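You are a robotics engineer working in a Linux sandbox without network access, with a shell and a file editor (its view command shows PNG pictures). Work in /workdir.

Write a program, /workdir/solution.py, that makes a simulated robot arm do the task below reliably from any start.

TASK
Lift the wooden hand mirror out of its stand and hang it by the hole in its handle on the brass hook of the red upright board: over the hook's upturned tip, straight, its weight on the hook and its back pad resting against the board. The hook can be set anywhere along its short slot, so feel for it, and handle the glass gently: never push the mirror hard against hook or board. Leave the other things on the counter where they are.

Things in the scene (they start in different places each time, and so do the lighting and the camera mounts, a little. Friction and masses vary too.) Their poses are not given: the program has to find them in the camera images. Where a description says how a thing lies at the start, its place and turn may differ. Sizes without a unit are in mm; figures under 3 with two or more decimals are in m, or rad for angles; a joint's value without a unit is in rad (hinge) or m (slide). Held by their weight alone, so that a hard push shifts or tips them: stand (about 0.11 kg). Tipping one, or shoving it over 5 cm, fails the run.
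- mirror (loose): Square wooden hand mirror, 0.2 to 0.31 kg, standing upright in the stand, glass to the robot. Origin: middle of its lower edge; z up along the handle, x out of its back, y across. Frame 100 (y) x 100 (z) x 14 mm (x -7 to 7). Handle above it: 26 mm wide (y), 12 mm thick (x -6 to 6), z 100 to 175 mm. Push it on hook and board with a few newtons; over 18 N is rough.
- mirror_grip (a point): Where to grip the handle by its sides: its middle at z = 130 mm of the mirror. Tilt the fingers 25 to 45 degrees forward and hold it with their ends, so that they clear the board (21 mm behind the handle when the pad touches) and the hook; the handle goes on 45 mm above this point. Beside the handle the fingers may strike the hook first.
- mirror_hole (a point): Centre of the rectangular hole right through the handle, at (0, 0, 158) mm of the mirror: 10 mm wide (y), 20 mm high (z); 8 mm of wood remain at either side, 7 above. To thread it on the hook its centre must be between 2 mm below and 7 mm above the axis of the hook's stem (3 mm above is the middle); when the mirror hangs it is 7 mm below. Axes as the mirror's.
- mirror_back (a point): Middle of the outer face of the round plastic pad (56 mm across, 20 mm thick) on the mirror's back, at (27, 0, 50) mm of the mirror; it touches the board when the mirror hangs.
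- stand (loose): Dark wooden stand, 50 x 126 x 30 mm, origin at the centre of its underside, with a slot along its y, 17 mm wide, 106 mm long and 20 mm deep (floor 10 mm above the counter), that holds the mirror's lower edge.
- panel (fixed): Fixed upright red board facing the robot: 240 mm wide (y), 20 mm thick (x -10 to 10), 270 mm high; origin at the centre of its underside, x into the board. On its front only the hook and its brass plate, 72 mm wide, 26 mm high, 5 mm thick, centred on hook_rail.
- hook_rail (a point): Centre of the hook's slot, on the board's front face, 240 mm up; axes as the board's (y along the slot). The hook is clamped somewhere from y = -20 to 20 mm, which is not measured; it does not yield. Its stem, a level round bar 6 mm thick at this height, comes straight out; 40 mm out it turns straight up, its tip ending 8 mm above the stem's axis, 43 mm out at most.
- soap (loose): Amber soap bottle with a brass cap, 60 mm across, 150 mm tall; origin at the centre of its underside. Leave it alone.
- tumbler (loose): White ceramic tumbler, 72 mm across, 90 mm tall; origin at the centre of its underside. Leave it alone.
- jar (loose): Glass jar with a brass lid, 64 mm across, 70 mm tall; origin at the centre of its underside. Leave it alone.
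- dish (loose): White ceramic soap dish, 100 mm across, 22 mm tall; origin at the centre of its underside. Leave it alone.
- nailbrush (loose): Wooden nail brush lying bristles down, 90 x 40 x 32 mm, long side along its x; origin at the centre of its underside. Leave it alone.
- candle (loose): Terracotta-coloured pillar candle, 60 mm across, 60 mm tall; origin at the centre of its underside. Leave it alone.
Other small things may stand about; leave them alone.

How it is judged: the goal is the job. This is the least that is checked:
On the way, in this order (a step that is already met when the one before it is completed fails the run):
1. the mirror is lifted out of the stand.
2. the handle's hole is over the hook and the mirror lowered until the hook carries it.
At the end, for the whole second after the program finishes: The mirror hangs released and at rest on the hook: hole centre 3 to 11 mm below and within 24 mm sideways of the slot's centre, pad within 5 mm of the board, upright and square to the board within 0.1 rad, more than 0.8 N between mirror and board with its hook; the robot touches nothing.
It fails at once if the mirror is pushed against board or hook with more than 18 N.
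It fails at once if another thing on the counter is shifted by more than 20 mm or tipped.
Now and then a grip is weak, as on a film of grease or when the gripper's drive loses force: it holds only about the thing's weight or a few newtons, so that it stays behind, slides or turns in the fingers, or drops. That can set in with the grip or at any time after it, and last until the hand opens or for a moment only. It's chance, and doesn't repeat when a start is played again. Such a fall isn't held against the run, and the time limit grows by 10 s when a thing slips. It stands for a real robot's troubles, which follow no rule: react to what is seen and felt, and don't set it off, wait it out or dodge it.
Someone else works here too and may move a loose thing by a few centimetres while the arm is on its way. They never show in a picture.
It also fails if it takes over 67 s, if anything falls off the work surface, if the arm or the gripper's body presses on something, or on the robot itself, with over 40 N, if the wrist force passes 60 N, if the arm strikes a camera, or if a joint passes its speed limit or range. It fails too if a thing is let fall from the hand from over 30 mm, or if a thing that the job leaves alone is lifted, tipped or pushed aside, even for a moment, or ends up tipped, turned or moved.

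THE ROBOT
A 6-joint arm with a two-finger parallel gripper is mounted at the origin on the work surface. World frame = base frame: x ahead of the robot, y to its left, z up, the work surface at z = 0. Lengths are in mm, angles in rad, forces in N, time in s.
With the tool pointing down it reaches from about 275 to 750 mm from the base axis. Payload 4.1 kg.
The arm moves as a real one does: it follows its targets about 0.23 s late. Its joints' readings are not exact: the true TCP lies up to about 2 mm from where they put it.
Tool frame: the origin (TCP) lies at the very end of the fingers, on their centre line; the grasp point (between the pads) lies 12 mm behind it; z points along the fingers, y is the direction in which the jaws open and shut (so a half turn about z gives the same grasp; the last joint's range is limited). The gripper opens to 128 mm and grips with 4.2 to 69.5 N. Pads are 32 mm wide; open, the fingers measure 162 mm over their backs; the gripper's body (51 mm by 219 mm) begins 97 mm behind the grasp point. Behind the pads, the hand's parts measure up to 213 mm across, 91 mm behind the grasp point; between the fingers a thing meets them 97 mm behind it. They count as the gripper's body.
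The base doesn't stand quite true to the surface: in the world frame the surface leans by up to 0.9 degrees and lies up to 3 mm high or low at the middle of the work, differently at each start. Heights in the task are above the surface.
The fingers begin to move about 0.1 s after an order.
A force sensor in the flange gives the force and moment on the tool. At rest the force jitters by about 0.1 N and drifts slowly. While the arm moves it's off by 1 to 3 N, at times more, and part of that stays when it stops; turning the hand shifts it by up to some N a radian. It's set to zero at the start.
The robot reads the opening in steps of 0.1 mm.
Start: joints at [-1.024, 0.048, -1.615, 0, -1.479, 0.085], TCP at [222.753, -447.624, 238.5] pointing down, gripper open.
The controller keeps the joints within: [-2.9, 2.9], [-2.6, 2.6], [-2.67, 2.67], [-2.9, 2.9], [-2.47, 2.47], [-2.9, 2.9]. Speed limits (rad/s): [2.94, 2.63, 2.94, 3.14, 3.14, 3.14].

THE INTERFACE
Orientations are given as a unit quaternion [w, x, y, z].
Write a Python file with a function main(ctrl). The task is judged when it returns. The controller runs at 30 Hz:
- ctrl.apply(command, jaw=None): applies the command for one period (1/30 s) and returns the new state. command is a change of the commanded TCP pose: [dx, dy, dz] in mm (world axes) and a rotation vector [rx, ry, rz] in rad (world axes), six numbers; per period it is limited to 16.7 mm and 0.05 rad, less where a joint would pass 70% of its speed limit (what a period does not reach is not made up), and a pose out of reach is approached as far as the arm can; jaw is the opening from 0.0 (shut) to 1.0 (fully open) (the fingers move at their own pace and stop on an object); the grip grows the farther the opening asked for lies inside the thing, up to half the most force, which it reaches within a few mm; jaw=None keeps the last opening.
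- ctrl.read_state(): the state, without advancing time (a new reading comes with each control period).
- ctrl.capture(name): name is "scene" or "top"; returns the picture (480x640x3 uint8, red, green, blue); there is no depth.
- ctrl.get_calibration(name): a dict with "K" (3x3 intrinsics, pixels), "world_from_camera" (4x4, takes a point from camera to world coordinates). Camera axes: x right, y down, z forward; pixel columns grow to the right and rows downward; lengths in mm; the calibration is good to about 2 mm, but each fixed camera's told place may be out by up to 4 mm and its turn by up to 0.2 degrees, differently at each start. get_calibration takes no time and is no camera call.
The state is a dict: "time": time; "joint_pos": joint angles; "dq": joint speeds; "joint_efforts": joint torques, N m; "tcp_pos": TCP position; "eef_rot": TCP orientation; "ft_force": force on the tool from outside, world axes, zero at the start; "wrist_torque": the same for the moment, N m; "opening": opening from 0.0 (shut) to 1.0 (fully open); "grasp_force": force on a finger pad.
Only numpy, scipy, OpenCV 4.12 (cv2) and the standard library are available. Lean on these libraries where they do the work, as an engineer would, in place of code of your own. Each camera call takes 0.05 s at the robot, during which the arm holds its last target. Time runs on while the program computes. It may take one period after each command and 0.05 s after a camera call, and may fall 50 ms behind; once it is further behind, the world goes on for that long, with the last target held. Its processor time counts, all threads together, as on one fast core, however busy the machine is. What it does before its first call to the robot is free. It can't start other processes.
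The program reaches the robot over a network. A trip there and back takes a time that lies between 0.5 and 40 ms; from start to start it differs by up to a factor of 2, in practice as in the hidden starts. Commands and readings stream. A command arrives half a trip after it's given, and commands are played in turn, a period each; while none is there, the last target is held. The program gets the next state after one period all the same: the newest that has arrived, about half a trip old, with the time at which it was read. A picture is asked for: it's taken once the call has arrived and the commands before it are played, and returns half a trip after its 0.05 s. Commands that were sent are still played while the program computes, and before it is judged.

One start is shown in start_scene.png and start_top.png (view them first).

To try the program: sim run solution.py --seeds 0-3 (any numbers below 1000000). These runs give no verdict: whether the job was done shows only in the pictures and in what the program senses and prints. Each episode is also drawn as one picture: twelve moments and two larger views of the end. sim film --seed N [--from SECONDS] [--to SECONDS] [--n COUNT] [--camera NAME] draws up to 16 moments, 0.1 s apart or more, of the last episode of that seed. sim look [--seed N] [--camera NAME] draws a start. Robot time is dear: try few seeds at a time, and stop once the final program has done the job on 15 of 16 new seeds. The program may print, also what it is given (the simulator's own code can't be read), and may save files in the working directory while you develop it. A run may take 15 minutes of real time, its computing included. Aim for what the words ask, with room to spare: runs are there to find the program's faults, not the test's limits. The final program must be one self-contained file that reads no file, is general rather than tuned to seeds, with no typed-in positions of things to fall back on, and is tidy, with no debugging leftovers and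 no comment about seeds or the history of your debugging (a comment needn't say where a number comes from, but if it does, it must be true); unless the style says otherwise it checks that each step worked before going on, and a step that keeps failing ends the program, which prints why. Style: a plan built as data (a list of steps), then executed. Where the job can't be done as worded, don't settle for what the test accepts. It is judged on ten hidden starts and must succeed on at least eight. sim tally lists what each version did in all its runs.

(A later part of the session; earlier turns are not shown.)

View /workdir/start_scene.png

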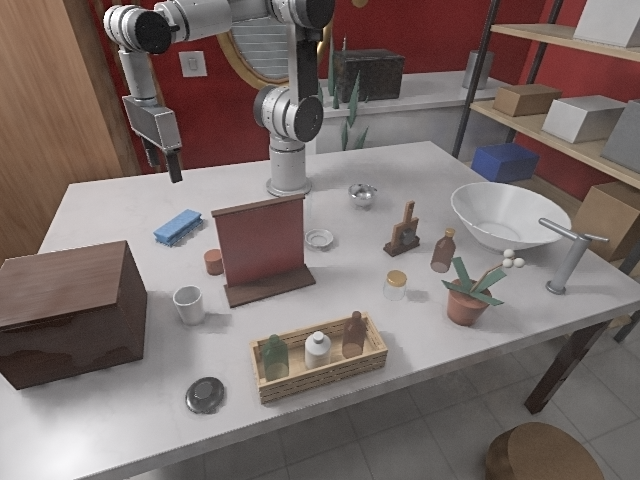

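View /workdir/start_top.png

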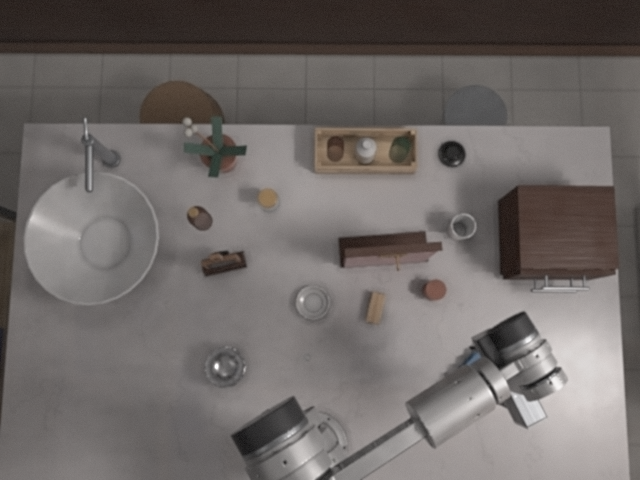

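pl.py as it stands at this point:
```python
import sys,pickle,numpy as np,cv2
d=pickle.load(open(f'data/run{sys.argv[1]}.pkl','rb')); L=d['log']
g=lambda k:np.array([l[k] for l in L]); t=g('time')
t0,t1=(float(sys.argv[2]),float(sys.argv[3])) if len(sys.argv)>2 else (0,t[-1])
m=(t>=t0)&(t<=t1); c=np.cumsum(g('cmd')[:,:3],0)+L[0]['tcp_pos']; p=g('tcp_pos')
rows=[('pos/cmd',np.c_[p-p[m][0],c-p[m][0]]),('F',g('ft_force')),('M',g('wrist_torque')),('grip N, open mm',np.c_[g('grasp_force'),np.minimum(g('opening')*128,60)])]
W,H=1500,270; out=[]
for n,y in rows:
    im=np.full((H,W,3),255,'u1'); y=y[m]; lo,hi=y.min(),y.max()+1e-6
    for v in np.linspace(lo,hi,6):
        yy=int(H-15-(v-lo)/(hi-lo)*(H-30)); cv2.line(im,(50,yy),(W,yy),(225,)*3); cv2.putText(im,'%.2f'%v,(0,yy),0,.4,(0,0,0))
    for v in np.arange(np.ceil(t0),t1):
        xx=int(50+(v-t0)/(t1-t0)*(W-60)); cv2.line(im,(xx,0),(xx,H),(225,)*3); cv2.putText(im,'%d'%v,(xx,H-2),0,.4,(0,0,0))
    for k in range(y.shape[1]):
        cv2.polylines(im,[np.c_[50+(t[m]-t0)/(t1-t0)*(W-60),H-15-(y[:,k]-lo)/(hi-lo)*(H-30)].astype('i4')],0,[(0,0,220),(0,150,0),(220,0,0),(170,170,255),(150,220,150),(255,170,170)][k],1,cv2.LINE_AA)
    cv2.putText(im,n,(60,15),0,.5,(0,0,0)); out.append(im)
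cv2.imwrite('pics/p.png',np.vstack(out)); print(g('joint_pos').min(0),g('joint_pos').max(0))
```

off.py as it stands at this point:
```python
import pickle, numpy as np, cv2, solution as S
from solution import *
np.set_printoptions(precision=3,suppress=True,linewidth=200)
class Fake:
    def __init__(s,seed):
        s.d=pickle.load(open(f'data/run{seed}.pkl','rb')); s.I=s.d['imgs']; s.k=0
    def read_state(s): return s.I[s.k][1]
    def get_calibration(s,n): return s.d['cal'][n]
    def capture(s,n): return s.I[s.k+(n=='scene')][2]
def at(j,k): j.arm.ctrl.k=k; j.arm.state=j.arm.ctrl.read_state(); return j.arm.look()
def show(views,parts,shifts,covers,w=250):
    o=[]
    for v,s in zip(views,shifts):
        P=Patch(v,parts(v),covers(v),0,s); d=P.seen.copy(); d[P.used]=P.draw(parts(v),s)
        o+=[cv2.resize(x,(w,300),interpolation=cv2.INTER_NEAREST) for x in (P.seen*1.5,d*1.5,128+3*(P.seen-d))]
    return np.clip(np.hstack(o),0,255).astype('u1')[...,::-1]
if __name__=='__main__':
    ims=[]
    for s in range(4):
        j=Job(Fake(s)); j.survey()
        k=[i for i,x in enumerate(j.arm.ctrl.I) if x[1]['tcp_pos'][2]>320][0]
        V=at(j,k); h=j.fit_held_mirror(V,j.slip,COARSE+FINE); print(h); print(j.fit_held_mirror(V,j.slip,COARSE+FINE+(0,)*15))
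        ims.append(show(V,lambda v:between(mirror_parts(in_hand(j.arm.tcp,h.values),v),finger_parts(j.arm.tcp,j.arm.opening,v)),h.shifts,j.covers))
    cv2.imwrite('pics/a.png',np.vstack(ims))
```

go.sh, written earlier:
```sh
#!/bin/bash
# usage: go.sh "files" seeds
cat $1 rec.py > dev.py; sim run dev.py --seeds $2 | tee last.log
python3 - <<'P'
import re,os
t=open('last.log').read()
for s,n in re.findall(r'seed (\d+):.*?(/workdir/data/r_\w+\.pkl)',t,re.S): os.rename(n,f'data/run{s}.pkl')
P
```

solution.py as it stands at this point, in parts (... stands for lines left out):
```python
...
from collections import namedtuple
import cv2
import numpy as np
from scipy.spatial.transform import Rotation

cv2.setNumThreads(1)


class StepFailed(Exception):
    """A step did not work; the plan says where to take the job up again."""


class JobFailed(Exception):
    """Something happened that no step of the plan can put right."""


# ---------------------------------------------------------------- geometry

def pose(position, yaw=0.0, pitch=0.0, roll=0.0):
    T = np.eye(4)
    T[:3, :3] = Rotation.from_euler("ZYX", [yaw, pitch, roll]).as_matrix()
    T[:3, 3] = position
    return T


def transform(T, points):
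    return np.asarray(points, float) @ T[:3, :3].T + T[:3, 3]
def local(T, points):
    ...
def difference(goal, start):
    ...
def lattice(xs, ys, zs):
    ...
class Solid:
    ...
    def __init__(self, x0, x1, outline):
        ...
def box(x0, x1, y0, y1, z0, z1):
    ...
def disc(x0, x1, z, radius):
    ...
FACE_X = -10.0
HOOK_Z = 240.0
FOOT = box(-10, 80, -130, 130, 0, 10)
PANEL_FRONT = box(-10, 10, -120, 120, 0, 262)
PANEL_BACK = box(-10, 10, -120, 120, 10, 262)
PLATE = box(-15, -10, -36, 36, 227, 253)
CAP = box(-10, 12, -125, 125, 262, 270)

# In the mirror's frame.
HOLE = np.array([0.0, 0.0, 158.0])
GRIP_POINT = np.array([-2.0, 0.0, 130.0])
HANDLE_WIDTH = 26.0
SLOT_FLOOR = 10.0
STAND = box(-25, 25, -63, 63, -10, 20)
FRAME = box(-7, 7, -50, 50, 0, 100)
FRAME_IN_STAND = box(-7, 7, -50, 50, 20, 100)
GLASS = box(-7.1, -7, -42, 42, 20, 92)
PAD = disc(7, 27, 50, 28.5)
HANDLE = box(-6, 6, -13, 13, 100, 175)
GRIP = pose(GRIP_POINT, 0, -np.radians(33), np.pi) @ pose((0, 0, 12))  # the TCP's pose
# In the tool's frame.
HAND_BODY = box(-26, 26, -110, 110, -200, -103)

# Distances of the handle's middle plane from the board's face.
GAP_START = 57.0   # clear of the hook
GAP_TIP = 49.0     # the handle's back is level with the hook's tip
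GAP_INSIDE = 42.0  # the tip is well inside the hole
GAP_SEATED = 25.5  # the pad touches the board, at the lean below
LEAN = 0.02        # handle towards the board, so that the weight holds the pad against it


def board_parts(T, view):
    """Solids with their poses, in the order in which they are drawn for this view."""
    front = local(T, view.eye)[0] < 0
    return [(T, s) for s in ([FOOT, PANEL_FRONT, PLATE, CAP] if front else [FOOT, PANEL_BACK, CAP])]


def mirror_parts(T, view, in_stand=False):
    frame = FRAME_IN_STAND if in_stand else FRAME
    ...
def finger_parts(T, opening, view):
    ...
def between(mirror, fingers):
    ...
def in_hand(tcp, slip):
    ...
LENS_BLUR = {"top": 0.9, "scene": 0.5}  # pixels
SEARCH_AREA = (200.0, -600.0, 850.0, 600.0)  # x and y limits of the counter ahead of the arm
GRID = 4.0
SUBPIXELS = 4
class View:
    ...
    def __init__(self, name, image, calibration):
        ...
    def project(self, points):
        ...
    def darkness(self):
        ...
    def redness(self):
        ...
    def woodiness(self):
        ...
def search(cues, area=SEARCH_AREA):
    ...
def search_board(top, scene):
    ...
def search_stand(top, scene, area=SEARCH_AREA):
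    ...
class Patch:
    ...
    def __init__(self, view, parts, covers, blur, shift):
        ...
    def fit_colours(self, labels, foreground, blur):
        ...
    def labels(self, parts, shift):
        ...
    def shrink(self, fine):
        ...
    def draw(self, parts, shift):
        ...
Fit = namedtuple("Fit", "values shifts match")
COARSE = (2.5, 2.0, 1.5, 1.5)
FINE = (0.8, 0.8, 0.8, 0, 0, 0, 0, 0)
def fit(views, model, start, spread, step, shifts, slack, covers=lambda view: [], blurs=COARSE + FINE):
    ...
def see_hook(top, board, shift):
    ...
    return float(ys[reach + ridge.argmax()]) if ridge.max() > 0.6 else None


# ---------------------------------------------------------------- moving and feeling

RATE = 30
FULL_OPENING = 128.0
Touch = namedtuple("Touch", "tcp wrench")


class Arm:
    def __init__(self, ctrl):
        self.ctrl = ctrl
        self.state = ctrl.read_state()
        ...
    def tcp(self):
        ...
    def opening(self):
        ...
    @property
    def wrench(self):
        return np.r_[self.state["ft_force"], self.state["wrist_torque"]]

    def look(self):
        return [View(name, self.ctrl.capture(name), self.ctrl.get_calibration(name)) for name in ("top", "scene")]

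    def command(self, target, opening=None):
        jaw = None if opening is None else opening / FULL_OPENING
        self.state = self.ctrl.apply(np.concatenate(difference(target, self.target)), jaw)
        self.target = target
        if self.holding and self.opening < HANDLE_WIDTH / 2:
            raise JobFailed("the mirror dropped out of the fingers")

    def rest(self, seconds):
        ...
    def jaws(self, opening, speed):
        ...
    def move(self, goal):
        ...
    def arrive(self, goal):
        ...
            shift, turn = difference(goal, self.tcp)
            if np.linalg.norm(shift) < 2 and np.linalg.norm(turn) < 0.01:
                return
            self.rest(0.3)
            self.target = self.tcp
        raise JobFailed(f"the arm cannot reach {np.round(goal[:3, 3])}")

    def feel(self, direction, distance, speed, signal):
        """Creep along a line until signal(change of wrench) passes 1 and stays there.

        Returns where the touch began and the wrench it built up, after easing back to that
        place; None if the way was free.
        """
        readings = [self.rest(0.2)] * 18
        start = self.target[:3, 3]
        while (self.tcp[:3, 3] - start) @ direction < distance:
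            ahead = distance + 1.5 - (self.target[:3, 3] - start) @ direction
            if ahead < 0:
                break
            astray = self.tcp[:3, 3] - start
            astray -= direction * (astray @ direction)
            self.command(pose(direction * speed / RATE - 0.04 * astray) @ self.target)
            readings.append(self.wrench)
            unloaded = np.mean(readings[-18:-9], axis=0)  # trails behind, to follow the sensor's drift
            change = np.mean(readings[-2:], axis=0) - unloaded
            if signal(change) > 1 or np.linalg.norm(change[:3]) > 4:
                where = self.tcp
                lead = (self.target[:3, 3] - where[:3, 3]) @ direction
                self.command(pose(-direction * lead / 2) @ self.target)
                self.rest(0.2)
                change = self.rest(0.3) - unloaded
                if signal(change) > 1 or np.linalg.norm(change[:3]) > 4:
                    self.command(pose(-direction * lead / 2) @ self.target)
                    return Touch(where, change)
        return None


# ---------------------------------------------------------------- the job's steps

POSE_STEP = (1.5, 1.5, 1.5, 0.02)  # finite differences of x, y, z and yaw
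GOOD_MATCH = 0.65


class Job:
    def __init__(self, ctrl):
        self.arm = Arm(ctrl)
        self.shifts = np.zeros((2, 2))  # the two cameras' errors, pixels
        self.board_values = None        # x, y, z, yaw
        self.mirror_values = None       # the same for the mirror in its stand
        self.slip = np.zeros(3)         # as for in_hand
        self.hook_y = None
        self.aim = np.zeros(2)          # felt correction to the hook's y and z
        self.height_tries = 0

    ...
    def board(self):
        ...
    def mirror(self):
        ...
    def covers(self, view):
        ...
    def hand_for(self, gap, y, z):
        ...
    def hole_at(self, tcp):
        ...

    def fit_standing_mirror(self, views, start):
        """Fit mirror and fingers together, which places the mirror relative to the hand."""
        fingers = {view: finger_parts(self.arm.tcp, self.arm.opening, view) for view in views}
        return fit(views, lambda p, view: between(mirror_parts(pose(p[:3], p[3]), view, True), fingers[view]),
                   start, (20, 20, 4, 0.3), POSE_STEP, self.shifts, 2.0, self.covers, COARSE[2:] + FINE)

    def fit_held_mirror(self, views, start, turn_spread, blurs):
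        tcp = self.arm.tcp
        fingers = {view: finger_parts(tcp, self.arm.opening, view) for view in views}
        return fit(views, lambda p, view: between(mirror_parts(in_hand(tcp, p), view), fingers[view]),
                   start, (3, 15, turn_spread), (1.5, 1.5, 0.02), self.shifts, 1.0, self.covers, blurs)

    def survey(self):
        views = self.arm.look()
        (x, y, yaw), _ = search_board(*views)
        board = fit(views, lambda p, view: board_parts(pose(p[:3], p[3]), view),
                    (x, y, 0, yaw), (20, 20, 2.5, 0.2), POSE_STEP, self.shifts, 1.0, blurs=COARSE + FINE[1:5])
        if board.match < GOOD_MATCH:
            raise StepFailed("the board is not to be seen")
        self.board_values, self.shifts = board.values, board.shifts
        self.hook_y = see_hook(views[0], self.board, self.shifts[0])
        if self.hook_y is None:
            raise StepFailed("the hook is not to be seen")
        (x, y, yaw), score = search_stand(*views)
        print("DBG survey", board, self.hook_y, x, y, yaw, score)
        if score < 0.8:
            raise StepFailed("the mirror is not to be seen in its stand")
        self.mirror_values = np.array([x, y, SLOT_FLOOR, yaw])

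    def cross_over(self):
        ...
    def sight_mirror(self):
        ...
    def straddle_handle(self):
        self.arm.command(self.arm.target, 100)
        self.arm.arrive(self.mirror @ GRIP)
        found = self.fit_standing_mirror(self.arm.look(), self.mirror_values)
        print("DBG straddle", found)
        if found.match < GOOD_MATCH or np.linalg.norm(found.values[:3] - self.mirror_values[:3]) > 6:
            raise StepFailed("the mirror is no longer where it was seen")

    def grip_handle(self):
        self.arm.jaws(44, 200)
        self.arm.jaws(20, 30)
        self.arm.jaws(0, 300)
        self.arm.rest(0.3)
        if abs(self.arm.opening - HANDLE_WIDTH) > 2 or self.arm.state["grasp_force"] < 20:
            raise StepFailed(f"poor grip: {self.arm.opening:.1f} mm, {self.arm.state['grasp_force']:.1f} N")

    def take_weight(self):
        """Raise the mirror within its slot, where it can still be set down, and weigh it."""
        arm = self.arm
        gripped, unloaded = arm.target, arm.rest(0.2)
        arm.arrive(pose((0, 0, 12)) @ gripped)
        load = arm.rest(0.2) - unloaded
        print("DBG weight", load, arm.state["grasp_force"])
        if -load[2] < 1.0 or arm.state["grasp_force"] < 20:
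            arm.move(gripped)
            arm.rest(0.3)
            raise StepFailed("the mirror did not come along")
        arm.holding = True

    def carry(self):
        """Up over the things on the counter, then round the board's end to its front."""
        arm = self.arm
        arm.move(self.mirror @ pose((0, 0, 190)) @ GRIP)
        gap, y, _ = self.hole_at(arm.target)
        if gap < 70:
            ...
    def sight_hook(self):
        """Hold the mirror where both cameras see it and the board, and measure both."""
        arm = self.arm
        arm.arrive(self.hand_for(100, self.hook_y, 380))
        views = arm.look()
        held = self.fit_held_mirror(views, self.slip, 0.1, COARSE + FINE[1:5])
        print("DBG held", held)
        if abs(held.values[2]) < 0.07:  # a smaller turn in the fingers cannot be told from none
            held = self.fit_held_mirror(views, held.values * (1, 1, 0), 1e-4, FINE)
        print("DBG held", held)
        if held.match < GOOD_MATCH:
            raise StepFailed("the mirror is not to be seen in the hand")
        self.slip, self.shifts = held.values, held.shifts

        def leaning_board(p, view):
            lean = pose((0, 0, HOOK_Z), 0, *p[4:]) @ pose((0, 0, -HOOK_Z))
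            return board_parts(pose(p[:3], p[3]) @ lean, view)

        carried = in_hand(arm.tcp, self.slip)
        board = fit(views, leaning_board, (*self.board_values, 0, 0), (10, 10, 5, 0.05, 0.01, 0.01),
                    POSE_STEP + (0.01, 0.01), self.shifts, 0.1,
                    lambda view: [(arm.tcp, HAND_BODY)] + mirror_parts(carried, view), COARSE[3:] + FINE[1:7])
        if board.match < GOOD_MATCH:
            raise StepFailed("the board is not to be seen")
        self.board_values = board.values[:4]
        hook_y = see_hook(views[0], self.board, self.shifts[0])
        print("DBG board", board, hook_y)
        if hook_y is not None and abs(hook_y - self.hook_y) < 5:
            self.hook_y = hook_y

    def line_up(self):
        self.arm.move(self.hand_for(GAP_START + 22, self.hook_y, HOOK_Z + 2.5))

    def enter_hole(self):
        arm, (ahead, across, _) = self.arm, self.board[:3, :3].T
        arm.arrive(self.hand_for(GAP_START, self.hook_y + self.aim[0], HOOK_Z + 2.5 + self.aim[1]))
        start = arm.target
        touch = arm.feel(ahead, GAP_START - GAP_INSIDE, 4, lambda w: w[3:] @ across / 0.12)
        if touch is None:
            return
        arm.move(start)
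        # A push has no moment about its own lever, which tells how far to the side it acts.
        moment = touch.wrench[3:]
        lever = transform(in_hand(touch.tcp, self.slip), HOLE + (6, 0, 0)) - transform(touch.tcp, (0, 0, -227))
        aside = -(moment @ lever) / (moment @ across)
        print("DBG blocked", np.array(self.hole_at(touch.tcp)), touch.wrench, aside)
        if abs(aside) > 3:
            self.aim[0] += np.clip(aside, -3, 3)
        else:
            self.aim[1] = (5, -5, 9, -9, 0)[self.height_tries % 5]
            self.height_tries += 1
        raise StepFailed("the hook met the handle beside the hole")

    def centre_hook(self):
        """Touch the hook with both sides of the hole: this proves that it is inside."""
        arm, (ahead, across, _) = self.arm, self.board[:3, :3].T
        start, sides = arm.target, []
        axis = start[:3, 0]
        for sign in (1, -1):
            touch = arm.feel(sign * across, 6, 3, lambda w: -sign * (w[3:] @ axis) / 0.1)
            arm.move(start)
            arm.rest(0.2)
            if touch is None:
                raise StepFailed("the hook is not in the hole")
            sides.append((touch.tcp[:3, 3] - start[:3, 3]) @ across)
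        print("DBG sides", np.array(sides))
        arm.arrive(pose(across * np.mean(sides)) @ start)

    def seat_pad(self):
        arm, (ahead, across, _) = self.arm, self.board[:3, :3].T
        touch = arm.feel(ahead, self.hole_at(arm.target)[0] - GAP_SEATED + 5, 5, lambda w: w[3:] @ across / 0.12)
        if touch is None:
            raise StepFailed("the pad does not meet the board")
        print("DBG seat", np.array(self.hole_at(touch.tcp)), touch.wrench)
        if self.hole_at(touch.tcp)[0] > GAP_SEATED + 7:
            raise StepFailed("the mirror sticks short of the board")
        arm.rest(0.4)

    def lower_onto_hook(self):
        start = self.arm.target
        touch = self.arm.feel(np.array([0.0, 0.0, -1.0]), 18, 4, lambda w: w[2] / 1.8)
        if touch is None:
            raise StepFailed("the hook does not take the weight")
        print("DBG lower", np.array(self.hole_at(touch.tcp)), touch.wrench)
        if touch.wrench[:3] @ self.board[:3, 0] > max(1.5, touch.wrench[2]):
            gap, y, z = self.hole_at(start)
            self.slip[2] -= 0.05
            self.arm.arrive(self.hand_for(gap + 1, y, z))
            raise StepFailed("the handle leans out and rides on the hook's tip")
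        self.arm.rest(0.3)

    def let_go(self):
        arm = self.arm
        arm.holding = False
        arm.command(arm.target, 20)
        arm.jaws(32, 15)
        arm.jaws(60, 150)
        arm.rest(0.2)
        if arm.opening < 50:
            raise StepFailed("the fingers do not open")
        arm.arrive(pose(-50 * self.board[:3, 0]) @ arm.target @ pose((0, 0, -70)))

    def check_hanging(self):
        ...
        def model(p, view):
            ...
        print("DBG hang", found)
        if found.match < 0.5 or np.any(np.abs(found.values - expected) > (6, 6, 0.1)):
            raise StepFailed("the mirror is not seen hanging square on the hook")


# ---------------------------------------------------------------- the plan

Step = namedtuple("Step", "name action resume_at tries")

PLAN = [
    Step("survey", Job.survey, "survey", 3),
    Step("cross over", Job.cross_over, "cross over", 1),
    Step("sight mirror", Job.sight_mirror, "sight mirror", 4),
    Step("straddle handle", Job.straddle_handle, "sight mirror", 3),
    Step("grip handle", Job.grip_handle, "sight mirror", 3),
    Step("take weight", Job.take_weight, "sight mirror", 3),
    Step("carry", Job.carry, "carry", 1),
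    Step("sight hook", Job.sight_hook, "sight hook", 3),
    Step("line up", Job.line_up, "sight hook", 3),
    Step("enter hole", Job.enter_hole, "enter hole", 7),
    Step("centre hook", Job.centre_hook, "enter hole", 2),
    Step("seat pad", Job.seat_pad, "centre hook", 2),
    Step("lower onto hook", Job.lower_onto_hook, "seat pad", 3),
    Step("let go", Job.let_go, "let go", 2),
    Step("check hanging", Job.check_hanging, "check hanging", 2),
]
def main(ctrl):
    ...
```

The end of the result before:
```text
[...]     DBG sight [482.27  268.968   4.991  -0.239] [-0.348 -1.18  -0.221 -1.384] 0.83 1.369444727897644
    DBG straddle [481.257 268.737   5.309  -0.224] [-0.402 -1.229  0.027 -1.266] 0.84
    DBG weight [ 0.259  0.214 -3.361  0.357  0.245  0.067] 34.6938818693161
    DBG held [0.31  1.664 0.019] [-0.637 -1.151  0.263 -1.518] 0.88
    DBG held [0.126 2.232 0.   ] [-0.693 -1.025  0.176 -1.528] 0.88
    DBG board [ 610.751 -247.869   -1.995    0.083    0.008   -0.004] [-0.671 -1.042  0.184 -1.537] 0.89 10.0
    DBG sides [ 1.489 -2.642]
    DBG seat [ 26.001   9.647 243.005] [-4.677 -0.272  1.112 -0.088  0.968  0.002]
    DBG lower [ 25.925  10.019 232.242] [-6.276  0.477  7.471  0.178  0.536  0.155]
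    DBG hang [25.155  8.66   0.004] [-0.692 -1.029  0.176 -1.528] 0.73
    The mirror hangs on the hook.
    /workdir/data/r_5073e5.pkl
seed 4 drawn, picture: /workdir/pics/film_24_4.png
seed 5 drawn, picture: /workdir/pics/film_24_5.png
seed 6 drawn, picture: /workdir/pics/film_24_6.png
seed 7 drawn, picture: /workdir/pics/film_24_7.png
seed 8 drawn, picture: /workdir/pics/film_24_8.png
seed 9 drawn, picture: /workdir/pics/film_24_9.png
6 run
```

```bash
cd /workdir; cat > gf.py <<'E'
import pickle,numpy as np,sys
np.set_printoptions(precision=1,suppress=True,linewidth=200)
for s in sys.argv[1:]:
    L=pickle.load(open(f'data/run{s}.pkl','rb'))['log']
    w=[(l['time'],l['grasp_force']) for l in L if l['opening']*128<26.5 and l['grasp_force']<33]
    print(s,' '.join('%.2f:%.0f'%x for x in w[:60]))
E
python3 gf.py 0 1 2 3 4 5 6 7 8 9; python3 pl.py 9 31 40
```

View /workdir/pics/p.png

```text
0 8.86:0 10.21:25 10.24:22
1 11.46:0 38.52:0 38.56:0
2 11.82:0 39.98:2 40.02:0
3 12.12:0 46.10:0 46.13:0
4 11.66:0 37.54:0 37.58:0
5 11.15:0 11.38:18 11.42:14 11.45:13 11.48:13 11.52:13 11.55:13 11.58:13 11.62:13 11.65:13 11.68:13 11.72:13 19.15:0 46.98:4 47.02:0
6 12.65:0 40.17:2 40.21:0
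7 12.18:1 38.80:0
8 11.03:0 37.42:0 37.45:0
9 11.36:0 38.95:1 38.98:0
[-1.02411059 -0.75504658 -2.16094335 -0.69686756 -1.63656018 -0.87832738] [ 1.02384478  0.04858378 -1.46151539  0.42933041 -0.86601493  1.5794822 ]
```

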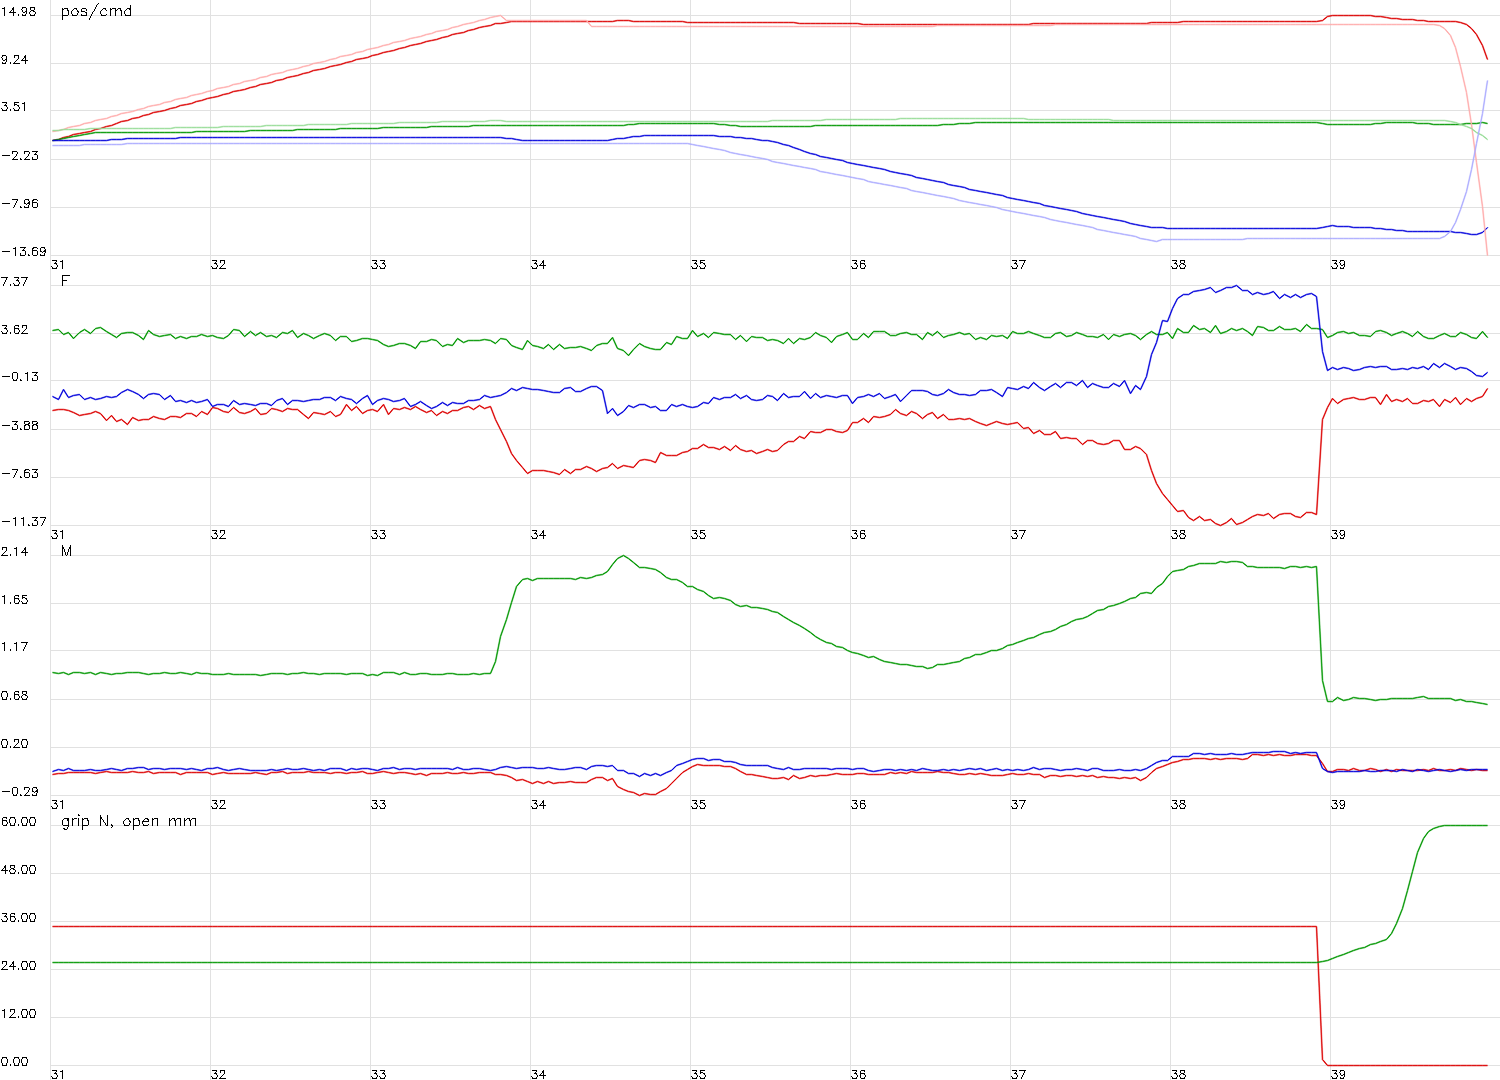

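```bash
cd /workdir; cat > ed.py <<'E'
s=open('solution.py').read()
def rep(a,b):
    global s
    assert s.count(a)==1,a
    s=s.replace(a,b)
def cut(a,b,new):
    global s
    i=s.index(a); k=s.index(b,i) if b else len(s); s=s[:i]+new+s[k:]
def save(): open('solution.py','w').write(s)
E
python3 - <<'E'
from ed import *
cut("class StepFailed","class JobFailed",'''class StepFailed(Exception):
    """A step did not work; the plan says where to take the job up again."""


class MayHaveSlipped(StepFailed):
    """The mirror does not seem to sit in the fingers as it was measured."""


class Dropped(StepFailed):
    """The fingers have closed on nothing."""


''')
cut("GAP_SEATED =","\n\ndef board_parts",'''GAP_SEATED = 24.5  # the pad touches the board, at the lean below
LEAN = 0.035       # handle towards the board, so that the weight holds the pad against it
THREAD_Z = HOOK_Z + 2.0  # height of the hole while it goes over the hook
''')
rep('''Touch = namedtuple''','''SENSOR = (0, 0, -227)  # the force sensor's place in the tool's frame
DOWN = np.array([0.0, 0.0, -1.0])
Touch = namedtuple''')
cut("    def command(","    def rest(",'''    def command(self, target, opening=None, trim=0.0):
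        """One control period. The trim is an extra shift that offsets the arm's tracking error."""
        shift, turn = difference(target, self.target)
        self.state = self.ctrl.apply(np.r_[shift + trim, turn], None if opening is None else opening / FULL_OPENING)
        self.target = target
        if self.holding and self.opening < HANDLE_WIDTH / 2:
            self.holding = False
            raise Dropped("the mirror dropped out of the fingers")

''')
cut("    def feel(","# ---------------------------------------------------------------- the job's",'''    def feel(self, direction, distance, speed, signal):
        """Creep along a line until signal(change of wrench) passes 1 or the force jumps.

        Returns where the touch began and the wrench it built up; None if the way was free.
        """
        def level(change):
            return max(signal(change), np.linalg.norm(change[:3]) / 3.0)

        readings = [self.rest(0.2)] * 18
        start = self.target[:3, 3]
        while max((self.tcp[:3, 3] - start) @ direction, (self.target[:3, 3] - start) @ direction - 2) < distance:
            astray = self.tcp[:3, 3] - start
            astray -= direction * (astray @ direction)
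            self.command(pose(direction * speed / RATE) @ self.target, trim=-0.04 * astray)
            readings.append(self.wrench)
            unloaded = np.mean(readings[-18:-9], axis=0)  # trails behind, to follow the sensor's drift
            if level(np.mean(readings[-2:], axis=0) - unloaded) > 1:
                where = self.tcp
                self.command(pose(-direction * speed * 0.17) @ self.target)  # take back most of the arm's lag
                change = self.rest(0.3) - unloaded
                if level(change) > 0.8:
                    return Touch(where, change)
        return None


''')
rep('''        self.height_tries = 0
''','''        self.misses = 0                 # failed tries at the hole since the slip last changed
        self.free_wrench = None         # with the mirror's whole weight in the hand
''')
cut("    def fit_held_mirror","    def survey",'''    def fit_held_mirror(self, views, drops, covers):
        """Fit the mirror's slip in the fingers, trying these distances that it may have slid down."""
        tcp = self.arm.tcp
        fingers = {view: finger_parts(tcp, self.arm.opening, view) for view in views}

        def attempt(start, turn_spread, blurs):
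            return fit(views, lambda p, view: between(mirror_parts(in_hand(tcp, p), view), fingers[view]),
                       start, (3, 15, turn_spread), (1.5, 1.5, 0.02), self.shifts, 1.0, covers, blurs)

        best = max((attempt((0, -drop, 0), 0.1, (2, 1.5, 0.8, 0)) for drop in drops), key=lambda found: found.match)
        best = attempt(best.values, 0.1, FINE[1:5])
        if abs(best.values[2]) < 0.08:  # a smaller turn cannot be told from none
            return attempt(best.values * (1, 1, 0), 1e-4, FINE[1:])
        return attempt(best.values, 0.1, FINE[1:])

''')
rep("self.arm.command(self.arm.target, 100)","self.arm.command(self.arm.target, 110)")
cut("    def take_weight","    def carry",'''    def take_weight(self):
        """Raise the mirror within its slot, where it can still be set down, and see that it follows."""
        arm, rise = self.arm, 14
        unloaded = arm.rest(0.2)
        arm.arrive(pose((0, 0, rise)) @ arm.target)
        weight = (arm.rest(0.2) - unloaded)[:3] @ DOWN
        held = self.fit_held_mirror(arm.look(), (0, rise), lambda view: self.covers(view) + [(self.mirror, STAND)])
        print("DBG weight", weight, arm.state["grasp_force"], held)
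        if weight < 1.0 or arm.state["grasp_force"] < FIRM_GRIP or (held.match > GOOD_MATCH and held.values[1] < -6):
            arm.feel(DOWN, rise, 7, lambda w: w[2] / 1.8)
            raise StepFailed("the grip does not hold the mirror")
        arm.holding = True

''')
rep('self.arm.state["grasp_force"] < 20','self.arm.state["grasp_force"] < FIRM_GRIP')
rep("GOOD_MATCH = 0.65\n","GOOD_MATCH = 0.65\nFIRM_GRIP = 25.0\n")
cut("        held = self.fit_held_mirror(views, self.slip, 0.1","        def leaning_board",'''        held = self.fit_held_mirror(views, (0, 15, 30, 45), self.covers)
        print("DBG held", held)
        if held.match < GOOD_MATCH:
            raise StepFailed("the mirror is not to be seen in the hand")
        if abs(held.values[1] - self.slip[1]) > 3:
            self.aim, self.misses = np.zeros(2), 0
        self.slip, self.shifts = held.values, held.shifts

''')
cut("    def line_up","    def let_go",'''    def line_up(self):
        """Come down far enough from the board for the pad to pass the hook."""
        self.arm.move(self.hand_for(GAP_TIP + 32, self.hook_y, THREAD_Z + 20))

    def enter_hole(self):
        arm, (ahead, across, _) = self.arm, self.board[:3, :3].T
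        arm.arrive(self.hand_for(GAP_START, self.hook_y + self.aim[0], THREAD_Z + self.aim[1]))
        start, self.free_wrench = arm.target, arm.rest(0.1)
        touch = arm.feel(ahead, GAP_START - GAP_INSIDE, 4, lambda w: w[3:] @ across / 0.12)
        if touch is None:
            return
        arm.move(start)
        # A push has no moment about its own lever, which tells how far to the side it acts.
        moment = touch.wrench[3:]
        lever = transform(in_hand(touch.tcp, self.slip), HOLE + (6, 0, 0)) - transform(touch.tcp, SENSOR)
        aside = -(moment @ lever) / max(moment @ across, 0.1)
        print("DBG blocked", np.array(self.hole_at(touch.tcp)), touch.wrench, aside)
        if abs(aside) > 3:
            self.aim[0] += np.sign(aside) * 3
            raise StepFailed("the hook met the handle beside the hole")
        self.aim[1] = (0, 5, -5, 10, -10)[self.misses % 5]
        self.misses += 1
        raise (MayHaveSlipped if self.misses == 1 else StepFailed)("the hook met the handle above or below the hole")

    def centre_hook(self):
        """Touch the hook with both sides of the hole: this proves that it is inside."""
        arm, across = self.arm, self.board[:3, 1]
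        start, sides = arm.target, []
        for sign in (1, -1):
            touch = arm.feel(sign * across, 6, 3, lambda w: -sign * (w[3:] @ start[:3, 0]) / 0.1)
            if touch is None:
                arm.move(start)
                raise MayHaveSlipped("the hook is not in the hole")
            sides.append((touch.tcp[:3, 3] - start[:3, 3]) @ across)
            arm.move(pose(across * (sides[-1] - sign * HOLE_PLAY / 2)) @ start)
            arm.rest(0.3)
        print("DBG sides", np.array(sides))

    def seat_pad(self):
        arm, (ahead, across, _) = self.arm, self.board[:3, :3].T
        first_gap, y, z = self.hole_at(arm.target)
        touch = arm.feel(ahead, first_gap - GAP_SEATED + 3, 4.5, lambda w: w[3:] @ across / 0.07)
        gap = self.hole_at(touch.tcp if touch else arm.tcp)[0]
        print("DBG seat", np.array([gap, y, z]), touch and touch.wrench)
        if touch is None or gap > GAP_SEATED + 6:
            self.slip[2] += 0.05 if touch is None else -0.05
            arm.arrive(self.hand_for(max(gap + 1, GAP_SEATED + 4), y, z))
            raise StepFailed("the pad meets the board too " + ("late" if touch is None else "soon"))
        arm.arrive(self.hand_for(gap + 1, y, z))

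    def lower_onto_hook(self):
        arm, (ahead, across, _) = self.arm, self.board[:3, :3].T
        gap, y, z = self.hole_at(arm.target)
        along_fingers = arm.target[:3, 2]  # the arm is stiffest this way, so the touch shows here first
        touch = arm.feel(DOWN, 17, 2.2, lambda w: max(-w[:3] @ along_fingers / 1.2, -w[3:] @ across / 0.15))
        load = (arm.rest(0.2) - self.free_wrench)[3:] @ across
        print("DBG lower", np.array(self.hole_at(arm.tcp)), touch and touch.wrench, load, arm.wrench - self.free_wrench)
        if touch is None and load > -0.15:
            arm.arrive(self.hand_for(gap + 2, y, z))
            raise StepFailed("the hook does not take the weight")
        if touch and touch.wrench[:3] @ ahead > max(0.7, touch.wrench[2]):
            self.slip[2] -= 0.05
            arm.arrive(self.hand_for(gap, y, z))
            raise StepFailed("the handle leans out and rides on the hook's tip")

''')
rep("HANDLE_WIDTH = 26.0\n","HANDLE_WIDTH = 26.0\nHOLE_PLAY = 4.0  # sideways, about the hook\n")
rep('''        arm.arrive(self.hand_for(100, self.hook_y, 380))
''','''        gap, y, z = self.hole_at(arm.target)
        if z < THREAD_Z + 30:  # back from a try at the hook: draw away before rising
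            arm.move(self.hand_for(GAP_TIP + 32, y, z))
        arm.arrive(self.hand_for(100, self.hook_y, 380))
''')
rep("        gap, y, z = self.hole_at(arm.target)\n        if z <","        _, y, z = self.hole_at(arm.target)\n        if z <")
cut('Step = namedtuple(',None,'''# A step that fails sends the job back to resume_at, until it has failed `tries` times.
Step = namedtuple("Step", "name action resume_at tries")

PLAN = [
    Step("survey", Job.survey, "survey", 3),
    Step("cross over", Job.cross_over, "cross over", 1),
    Step("sight mirror", Job.sight_mirror, "sight mirror", 4),
    Step("straddle handle", Job.straddle_handle, "sight mirror", 3),
    Step("grip handle", Job.grip_handle, "sight mirror", 3),
    Step("take weight", Job.take_weight, "sight mirror", 3),
    Step("carry", Job.carry, "carry", 2),
    Step("sight hook", Job.sight_hook, "sight hook", 3),
    Step("line up", Job.line_up, "sight hook", 2),
    Step("enter hole", Job.enter_hole, "enter hole", 7),
    Step("centre hook", Job.centre_hook, "enter hole", 2),
    Step("seat pad", Job.seat_pad, "seat pad", 5),
    Step("lower onto hook", Job.lower_onto_hook, "seat pad", 3),
    Step("let go", Job.let_go, "let go", 2),
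    Step("check hanging", Job.check_hanging, "check hanging", 2),
]

# These failures override a step's own resume_at.
RESUME_AT = {MayHaveSlipped: "sight hook", Dropped: "cross over"}


def main(ctrl):
    np.set_printoptions(precision=3, suppress=True, linewidth=200)  # DBG
    Fit.__repr__ = lambda f: f'{f.values} {f.shifts.ravel()} {f.match:.2f}'  # DBG
    job = Job(ctrl)
    names = [step.name for step in PLAN]
    failures = dict.fromkeys(names, 0)
    index = 0
    while index < len(PLAN):
        step = PLAN[index]
        try:
            step.action(job)
            index += 1
        except (StepFailed, JobFailed) as reason:
            failures[step.name] += 1
            if isinstance(reason, JobFailed) or failures[step.name] >= step.tries:
                print(f"Gave up at '{step.name}': {reason}.")
                return
            resume_at = RESUME_AT.get(type(reason), step.resume_at)
            print(f"'{step.name}' failed: {reason}; resuming at '{resume_at}'.")
            index = names.index(resume_at)
    print("The mirror hangs on the hook.")
''')
save()
E
cat > t7.py <<'E'
from off import *
import builtins
S.print=lambda *a:None
for s in range(1,10):
    j=Job(Fake(s)); j.survey(); V=at(j,2); f=j.fit_standing_mirror(V,j.mirror_values); j.shifts=f.shifts
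    V=at(j,4); o=[]
    for d in [(0,0),(20,0),(-20,0),(0,20),(0,-20),(35,0),(-35,15),(0,38),(15,-38)]:
        st=f.values+[*d,0,0]; g=j.fit_standing_mirror(V,st); o.append('%4.1f/%.2f/%.1f'%(np.linalg.norm((g.values-st)[:3]),g.match,abs(g.shifts-j.shifts).max()))
    print(s,*o)
E
python3 t7.py; ./go.sh solution.py 10-13
```

```text
1  2.4/0.82/0.1 13.3/0.76/0.3 18.7/0.82/0.1 18.2/0.81/0.2 19.4/0.80/0.2  9.0/0.58/0.2 16.6/0.71/0.2  7.6/0.67/0.2 21.3/0.74/0.3
2  2.1/0.86/0.6 12.1/0.78/0.6 16.0/0.81/0.4 19.4/0.86/0.6 18.2/0.85/0.5 10.0/0.58/0.7 26.8/0.81/0.2 11.8/0.73/0.3 18.4/0.65/0.2
3  3.1/0.85/0.4 15.8/0.80/0.3 19.3/0.85/0.4 17.3/0.85/0.4 22.2/0.85/0.4  6.1/0.58/1.0 31.3/0.78/0.5  9.7/0.70/0.4 21.7/0.75/0.7
4  1.9/0.85/0.3 14.7/0.82/0.3  8.5/0.82/0.6 18.5/0.85/0.4 21.2/0.85/0.4 17.0/0.76/0.5 19.3/0.81/0.5 23.1/0.79/0.5 21.7/0.75/0.5
5  0.9/0.82/0.4 16.1/0.77/0.4 19.3/0.82/0.5 18.1/0.82/0.5 20.3/0.82/0.3 10.0/0.55/0.3 13.3/0.71/0.5  2.8/0.65/0.5 14.7/0.68/0.4
6  1.6/0.87/0.2 16.4/0.80/0.3 18.6/0.87/0.2 19.4/0.87/0.1 20.5/0.87/0.2 12.7/0.65/0.4 22.3/0.77/0.2 12.6/0.75/0.3 20.2/0.79/0.2
7  0.9/0.84/0.2 14.3/0.76/0.2 15.3/0.76/0.1 19.1/0.84/0.2 20.2/0.84/0.1  9.7/0.60/0.4 24.0/0.78/0.1 10.8/0.71/0.2 17.9/0.68/0.2
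8  0.7/0.85/0.3 12.4/0.78/0.3 19.9/0.85/0.3 19.1/0.85/0.3 20.4/0.85/0.2 15.6/0.53/0.2 20.9/0.75/0.7  9.6/0.59/0.4 17.0/0.47/0.5
9  0.9/0.84/0.2 12.8/0.77/0.1 19.0/0.84/0.2 18.8/0.83/0.2 19.8/0.84/0.2 13.9/0.54/0.3 18.8/0.74/0.4 12.1/0.68/0.1 12.2/0.53/0.3
seed 10: ran (43.08 s, 2.34 s of it while the program computed)
  peaks (forces smoothed over 0.04 s; joint_speed as a share of its limit): {'wrist_N': 4.87, 'joint_speed': 0.53}
  printed:
    DBG survey [ 637.105 -144.328   -1.938   -0.108] [ 0.588 -0.316  0.17   0.347] 0.88 0.0 492.0 212.0 -0.12 1.1449143886566162
    DBG sight [491.856 213.185  10.933  -0.032] [ 0.043  0.492  0.573 -0.081] 0.86 1.26894211769104
    DBG straddle [492.269 213.52   10.716  -0.015] [ 0.096  0.61   0.653 -0.268] 0.86
    DBG weight 2.7507922426948004 34.74347233772278 [-2.665 -1.777  0.   ] [ 0.043  0.492  0.551 -0.137] 0.87
    DBG held [1.117 3.754 0.   ] [-0.254  1.36   0.933 -0.579] 0.89
    DBG board [ 641.76  -147.23    -1.115   -0.114    0.003    0.002] [-0.249  1.338  0.923 -0.589] 0.86 0.5
    DBG sides [ 2.437 -1.758]
    DBG seat [ 24.519   0.742 242.   ] [-4.445  0.372  1.281  0.088  0.93   0.028]
    DBG lower [ 25.215   0.957 234.368] [-1.009  0.296  2.724 -0.036 -0.303 -0.021] -0.338248473782859 [-0.443  0.201  4.559 -0.07  -0.364 -0.033]
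    DBG hang [24.29   0.555 -0.023] [-0.253  1.349  0.933 -0.579] 0.63
    The mirror hangs on the hook.
    /workdir/data/r_b60fd5.pkl
seed 11: ran (47.87 s, 2.48 s of it while the program computed)
  peaks (forces smoothed over 0.04 s; joint_speed as a share of its limit): {'wrist_N': 4.32, 'joint_speed': 0.43}
  printed:
    DBG survey [ 494.655 -225.509   -2.218   -0.135] [ 0.488 -0.601 -0.458  1.088] 0.86 -13.75 644.0 216.0 0.24 1.5121915340423584
    DBG sight [654.016 215.04    5.195   0.269] [ 0.302  3.201 -1.807 -0.844] 0.86 1.3479098081588745
    DBG straddle [653.938 215.512   3.723   0.269] [ 0.57   3.194 -1.828 -1.08 ] 0.85
    DBG weight 4.745338974697933 34.67183671267321 [-0.087  0.108  0.   ] [ 0.597  3.056 -1.893 -0.932] 0.89
    DBG held [-0.015 -1.13   0.   ] [-0.249  2.771 -0.899 -1.389] 0.87
    DBG board [ 502.516 -225.172   -2.868   -0.136   -0.013   -0.006] [-0.198  2.749 -0.867 -1.4  ] 0.84 -15.75
    DBG sides [ 2.673 -1.448]
    DBG seat [ 24.605 -15.198 242.   ] [-2.25   0.069  0.249  0.063  0.494  0.022]
    DBG lower [ 25.362 -15.289 230.04 ] [-0.224  0.139  2.808  0.002 -0.271  0.028] -0.32074306254624596 [ 0.402  0.409  4.154 -0.015 -0.366  0.032]
    DBG hang [ 23.698 -16.637   0.023] [-0.226  2.731 -0.899 -1.389] 0.69
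    The mirror hangs on the hook.
    /workdir/data/r_d58da9.pkl
seed 12: ran (45.68 s, 2.48 s of it while the program computed)
  peaks (forces smoothed over 0.04 s; joint_speed as a share of its limit): {'wrist_N': 4.22, 'joint_speed': 0.39}
  printed:
    DBG survey [673.566 -82.924  -1.665  -0.098] [-0.035 -1.642 -0.713  0.491] 0.87 -7.25 608.0 284.0 0.18000000000000005 1.528809905052185
    DBG sight [605.992 284.056   7.038   0.203] [-0.605  0.056 -0.324  1.222] 0.83 1.301532506942749
    DBG straddle [605.916 284.638   6.499   0.2  ] [-0.547  0.013 -0.39   1.101] 0.84
    DBG weight 2.831133795882991 34.65252220630646 [0.454 0.015 0.   ] [-0.344  0.17  -0.507  1.059] 0.88
    DBG held [-0.088  3.428  0.   ] [-1.289  1.073  0.441  0.91 ] 0.83
    DBG board [677.319 -85.34    3.004  -0.098  -0.013  -0.005] [-1.294  1.048  0.425  0.897] 0.88 -7.75
    DBG sides [ 3.577 -0.634]
    DBG seat [ 25.4    -6.384 242.   ] [-0.375 -0.212  0.215  0.031  0.138 -0.009]
    DBG lower [ 26.146  -6.508 233.044] [-0.639 -0.203  1.834  0.007 -0.231  0.035] -0.2481296076149686 [-0.672 -0.875  2.919 -0.071 -0.296 -0.057]
    DBG hang [24.687 -7.115  0.051] [-1.296  1.06   0.441  0.91 ] 0.28
    'check hanging' failed: the mirror is not seen hanging square on the hook; resuming at 'check hanging'.
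    DBG hang [24.713 -7.292  0.053] [-1.293  1.068  0.441  0.91 ] 0.27
    Gave up at 'check hanging': the mirror is not seen hanging square on the hook.
    /workdir/data/r_0bf4f6.pkl
seed 13: ran (43.79 s, 2.27 s of it while the program computed)
  peaks (forces smoothed over 0.04 s; joint_speed as a share of its limit): {'wrist_N': 4.14, 'joint_speed': 0.52}
  printed:
    DBG survey [606.756 -98.486  -2.142  -0.069] [ 0.09  -1.381 -0.568 -0.245] 0.90 -16.75 472.0 240.0 0.18000000000000005 1.4851508140563965
    DBG sight [468.323 245.566  10.236   0.218] [-0.312 -0.212 -0.52  -0.286] 0.84 1.4304372072219849
    DBG straddle [468.326 246.52    9.007   0.244] [-0.215 -0.239 -0.458 -0.514] 0.85
    DBG weight 2.2258174636249857 34.7438907623291 [-1.285 -2.186  0.   ] [-0.312 -0.212 -0.529 -0.375] 0.84
    DBG held [1.452 1.23  0.   ] [-0.587 -0.021 -0.182 -0.768] 0.88
    DBG board [ 611.37  -100.176   -0.566   -0.07     0.005   -0.001] [-0.579 -0.051 -0.189 -0.786] 0.90 -16.0
    DBG sides [ 1.473 -2.704]
    DBG seat [ 25.518 -16.704 242.   ] [-3.058  0.617  0.878  0.055  0.731 -0.007]
    DBG lower [ 26.278 -16.9   231.608] [-0.513 -0.121  2.925 -0.004 -0.26   0.021] -0.30518208547255227 [-0.783  0.252  3.251  0.006 -0.352  0.002]
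    DBG hang [ 24.895 -17.197  -0.025] [-0.584 -0.02  -0.182 -0.768] 0.57
    The mirror hangs on the hook.
    /workdir/data/r_78ab76.pkl
seed 10 drawn, picture: /workdir/pics/film_28_10.png
seed 11 drawn, picture: /workdir/pics/film_28_11.png
seed 12 drawn, picture: /workdir/pics/film_28_12.png
seed 13 drawn, picture: /workdir/pics/film_28_13.png
4 run
```

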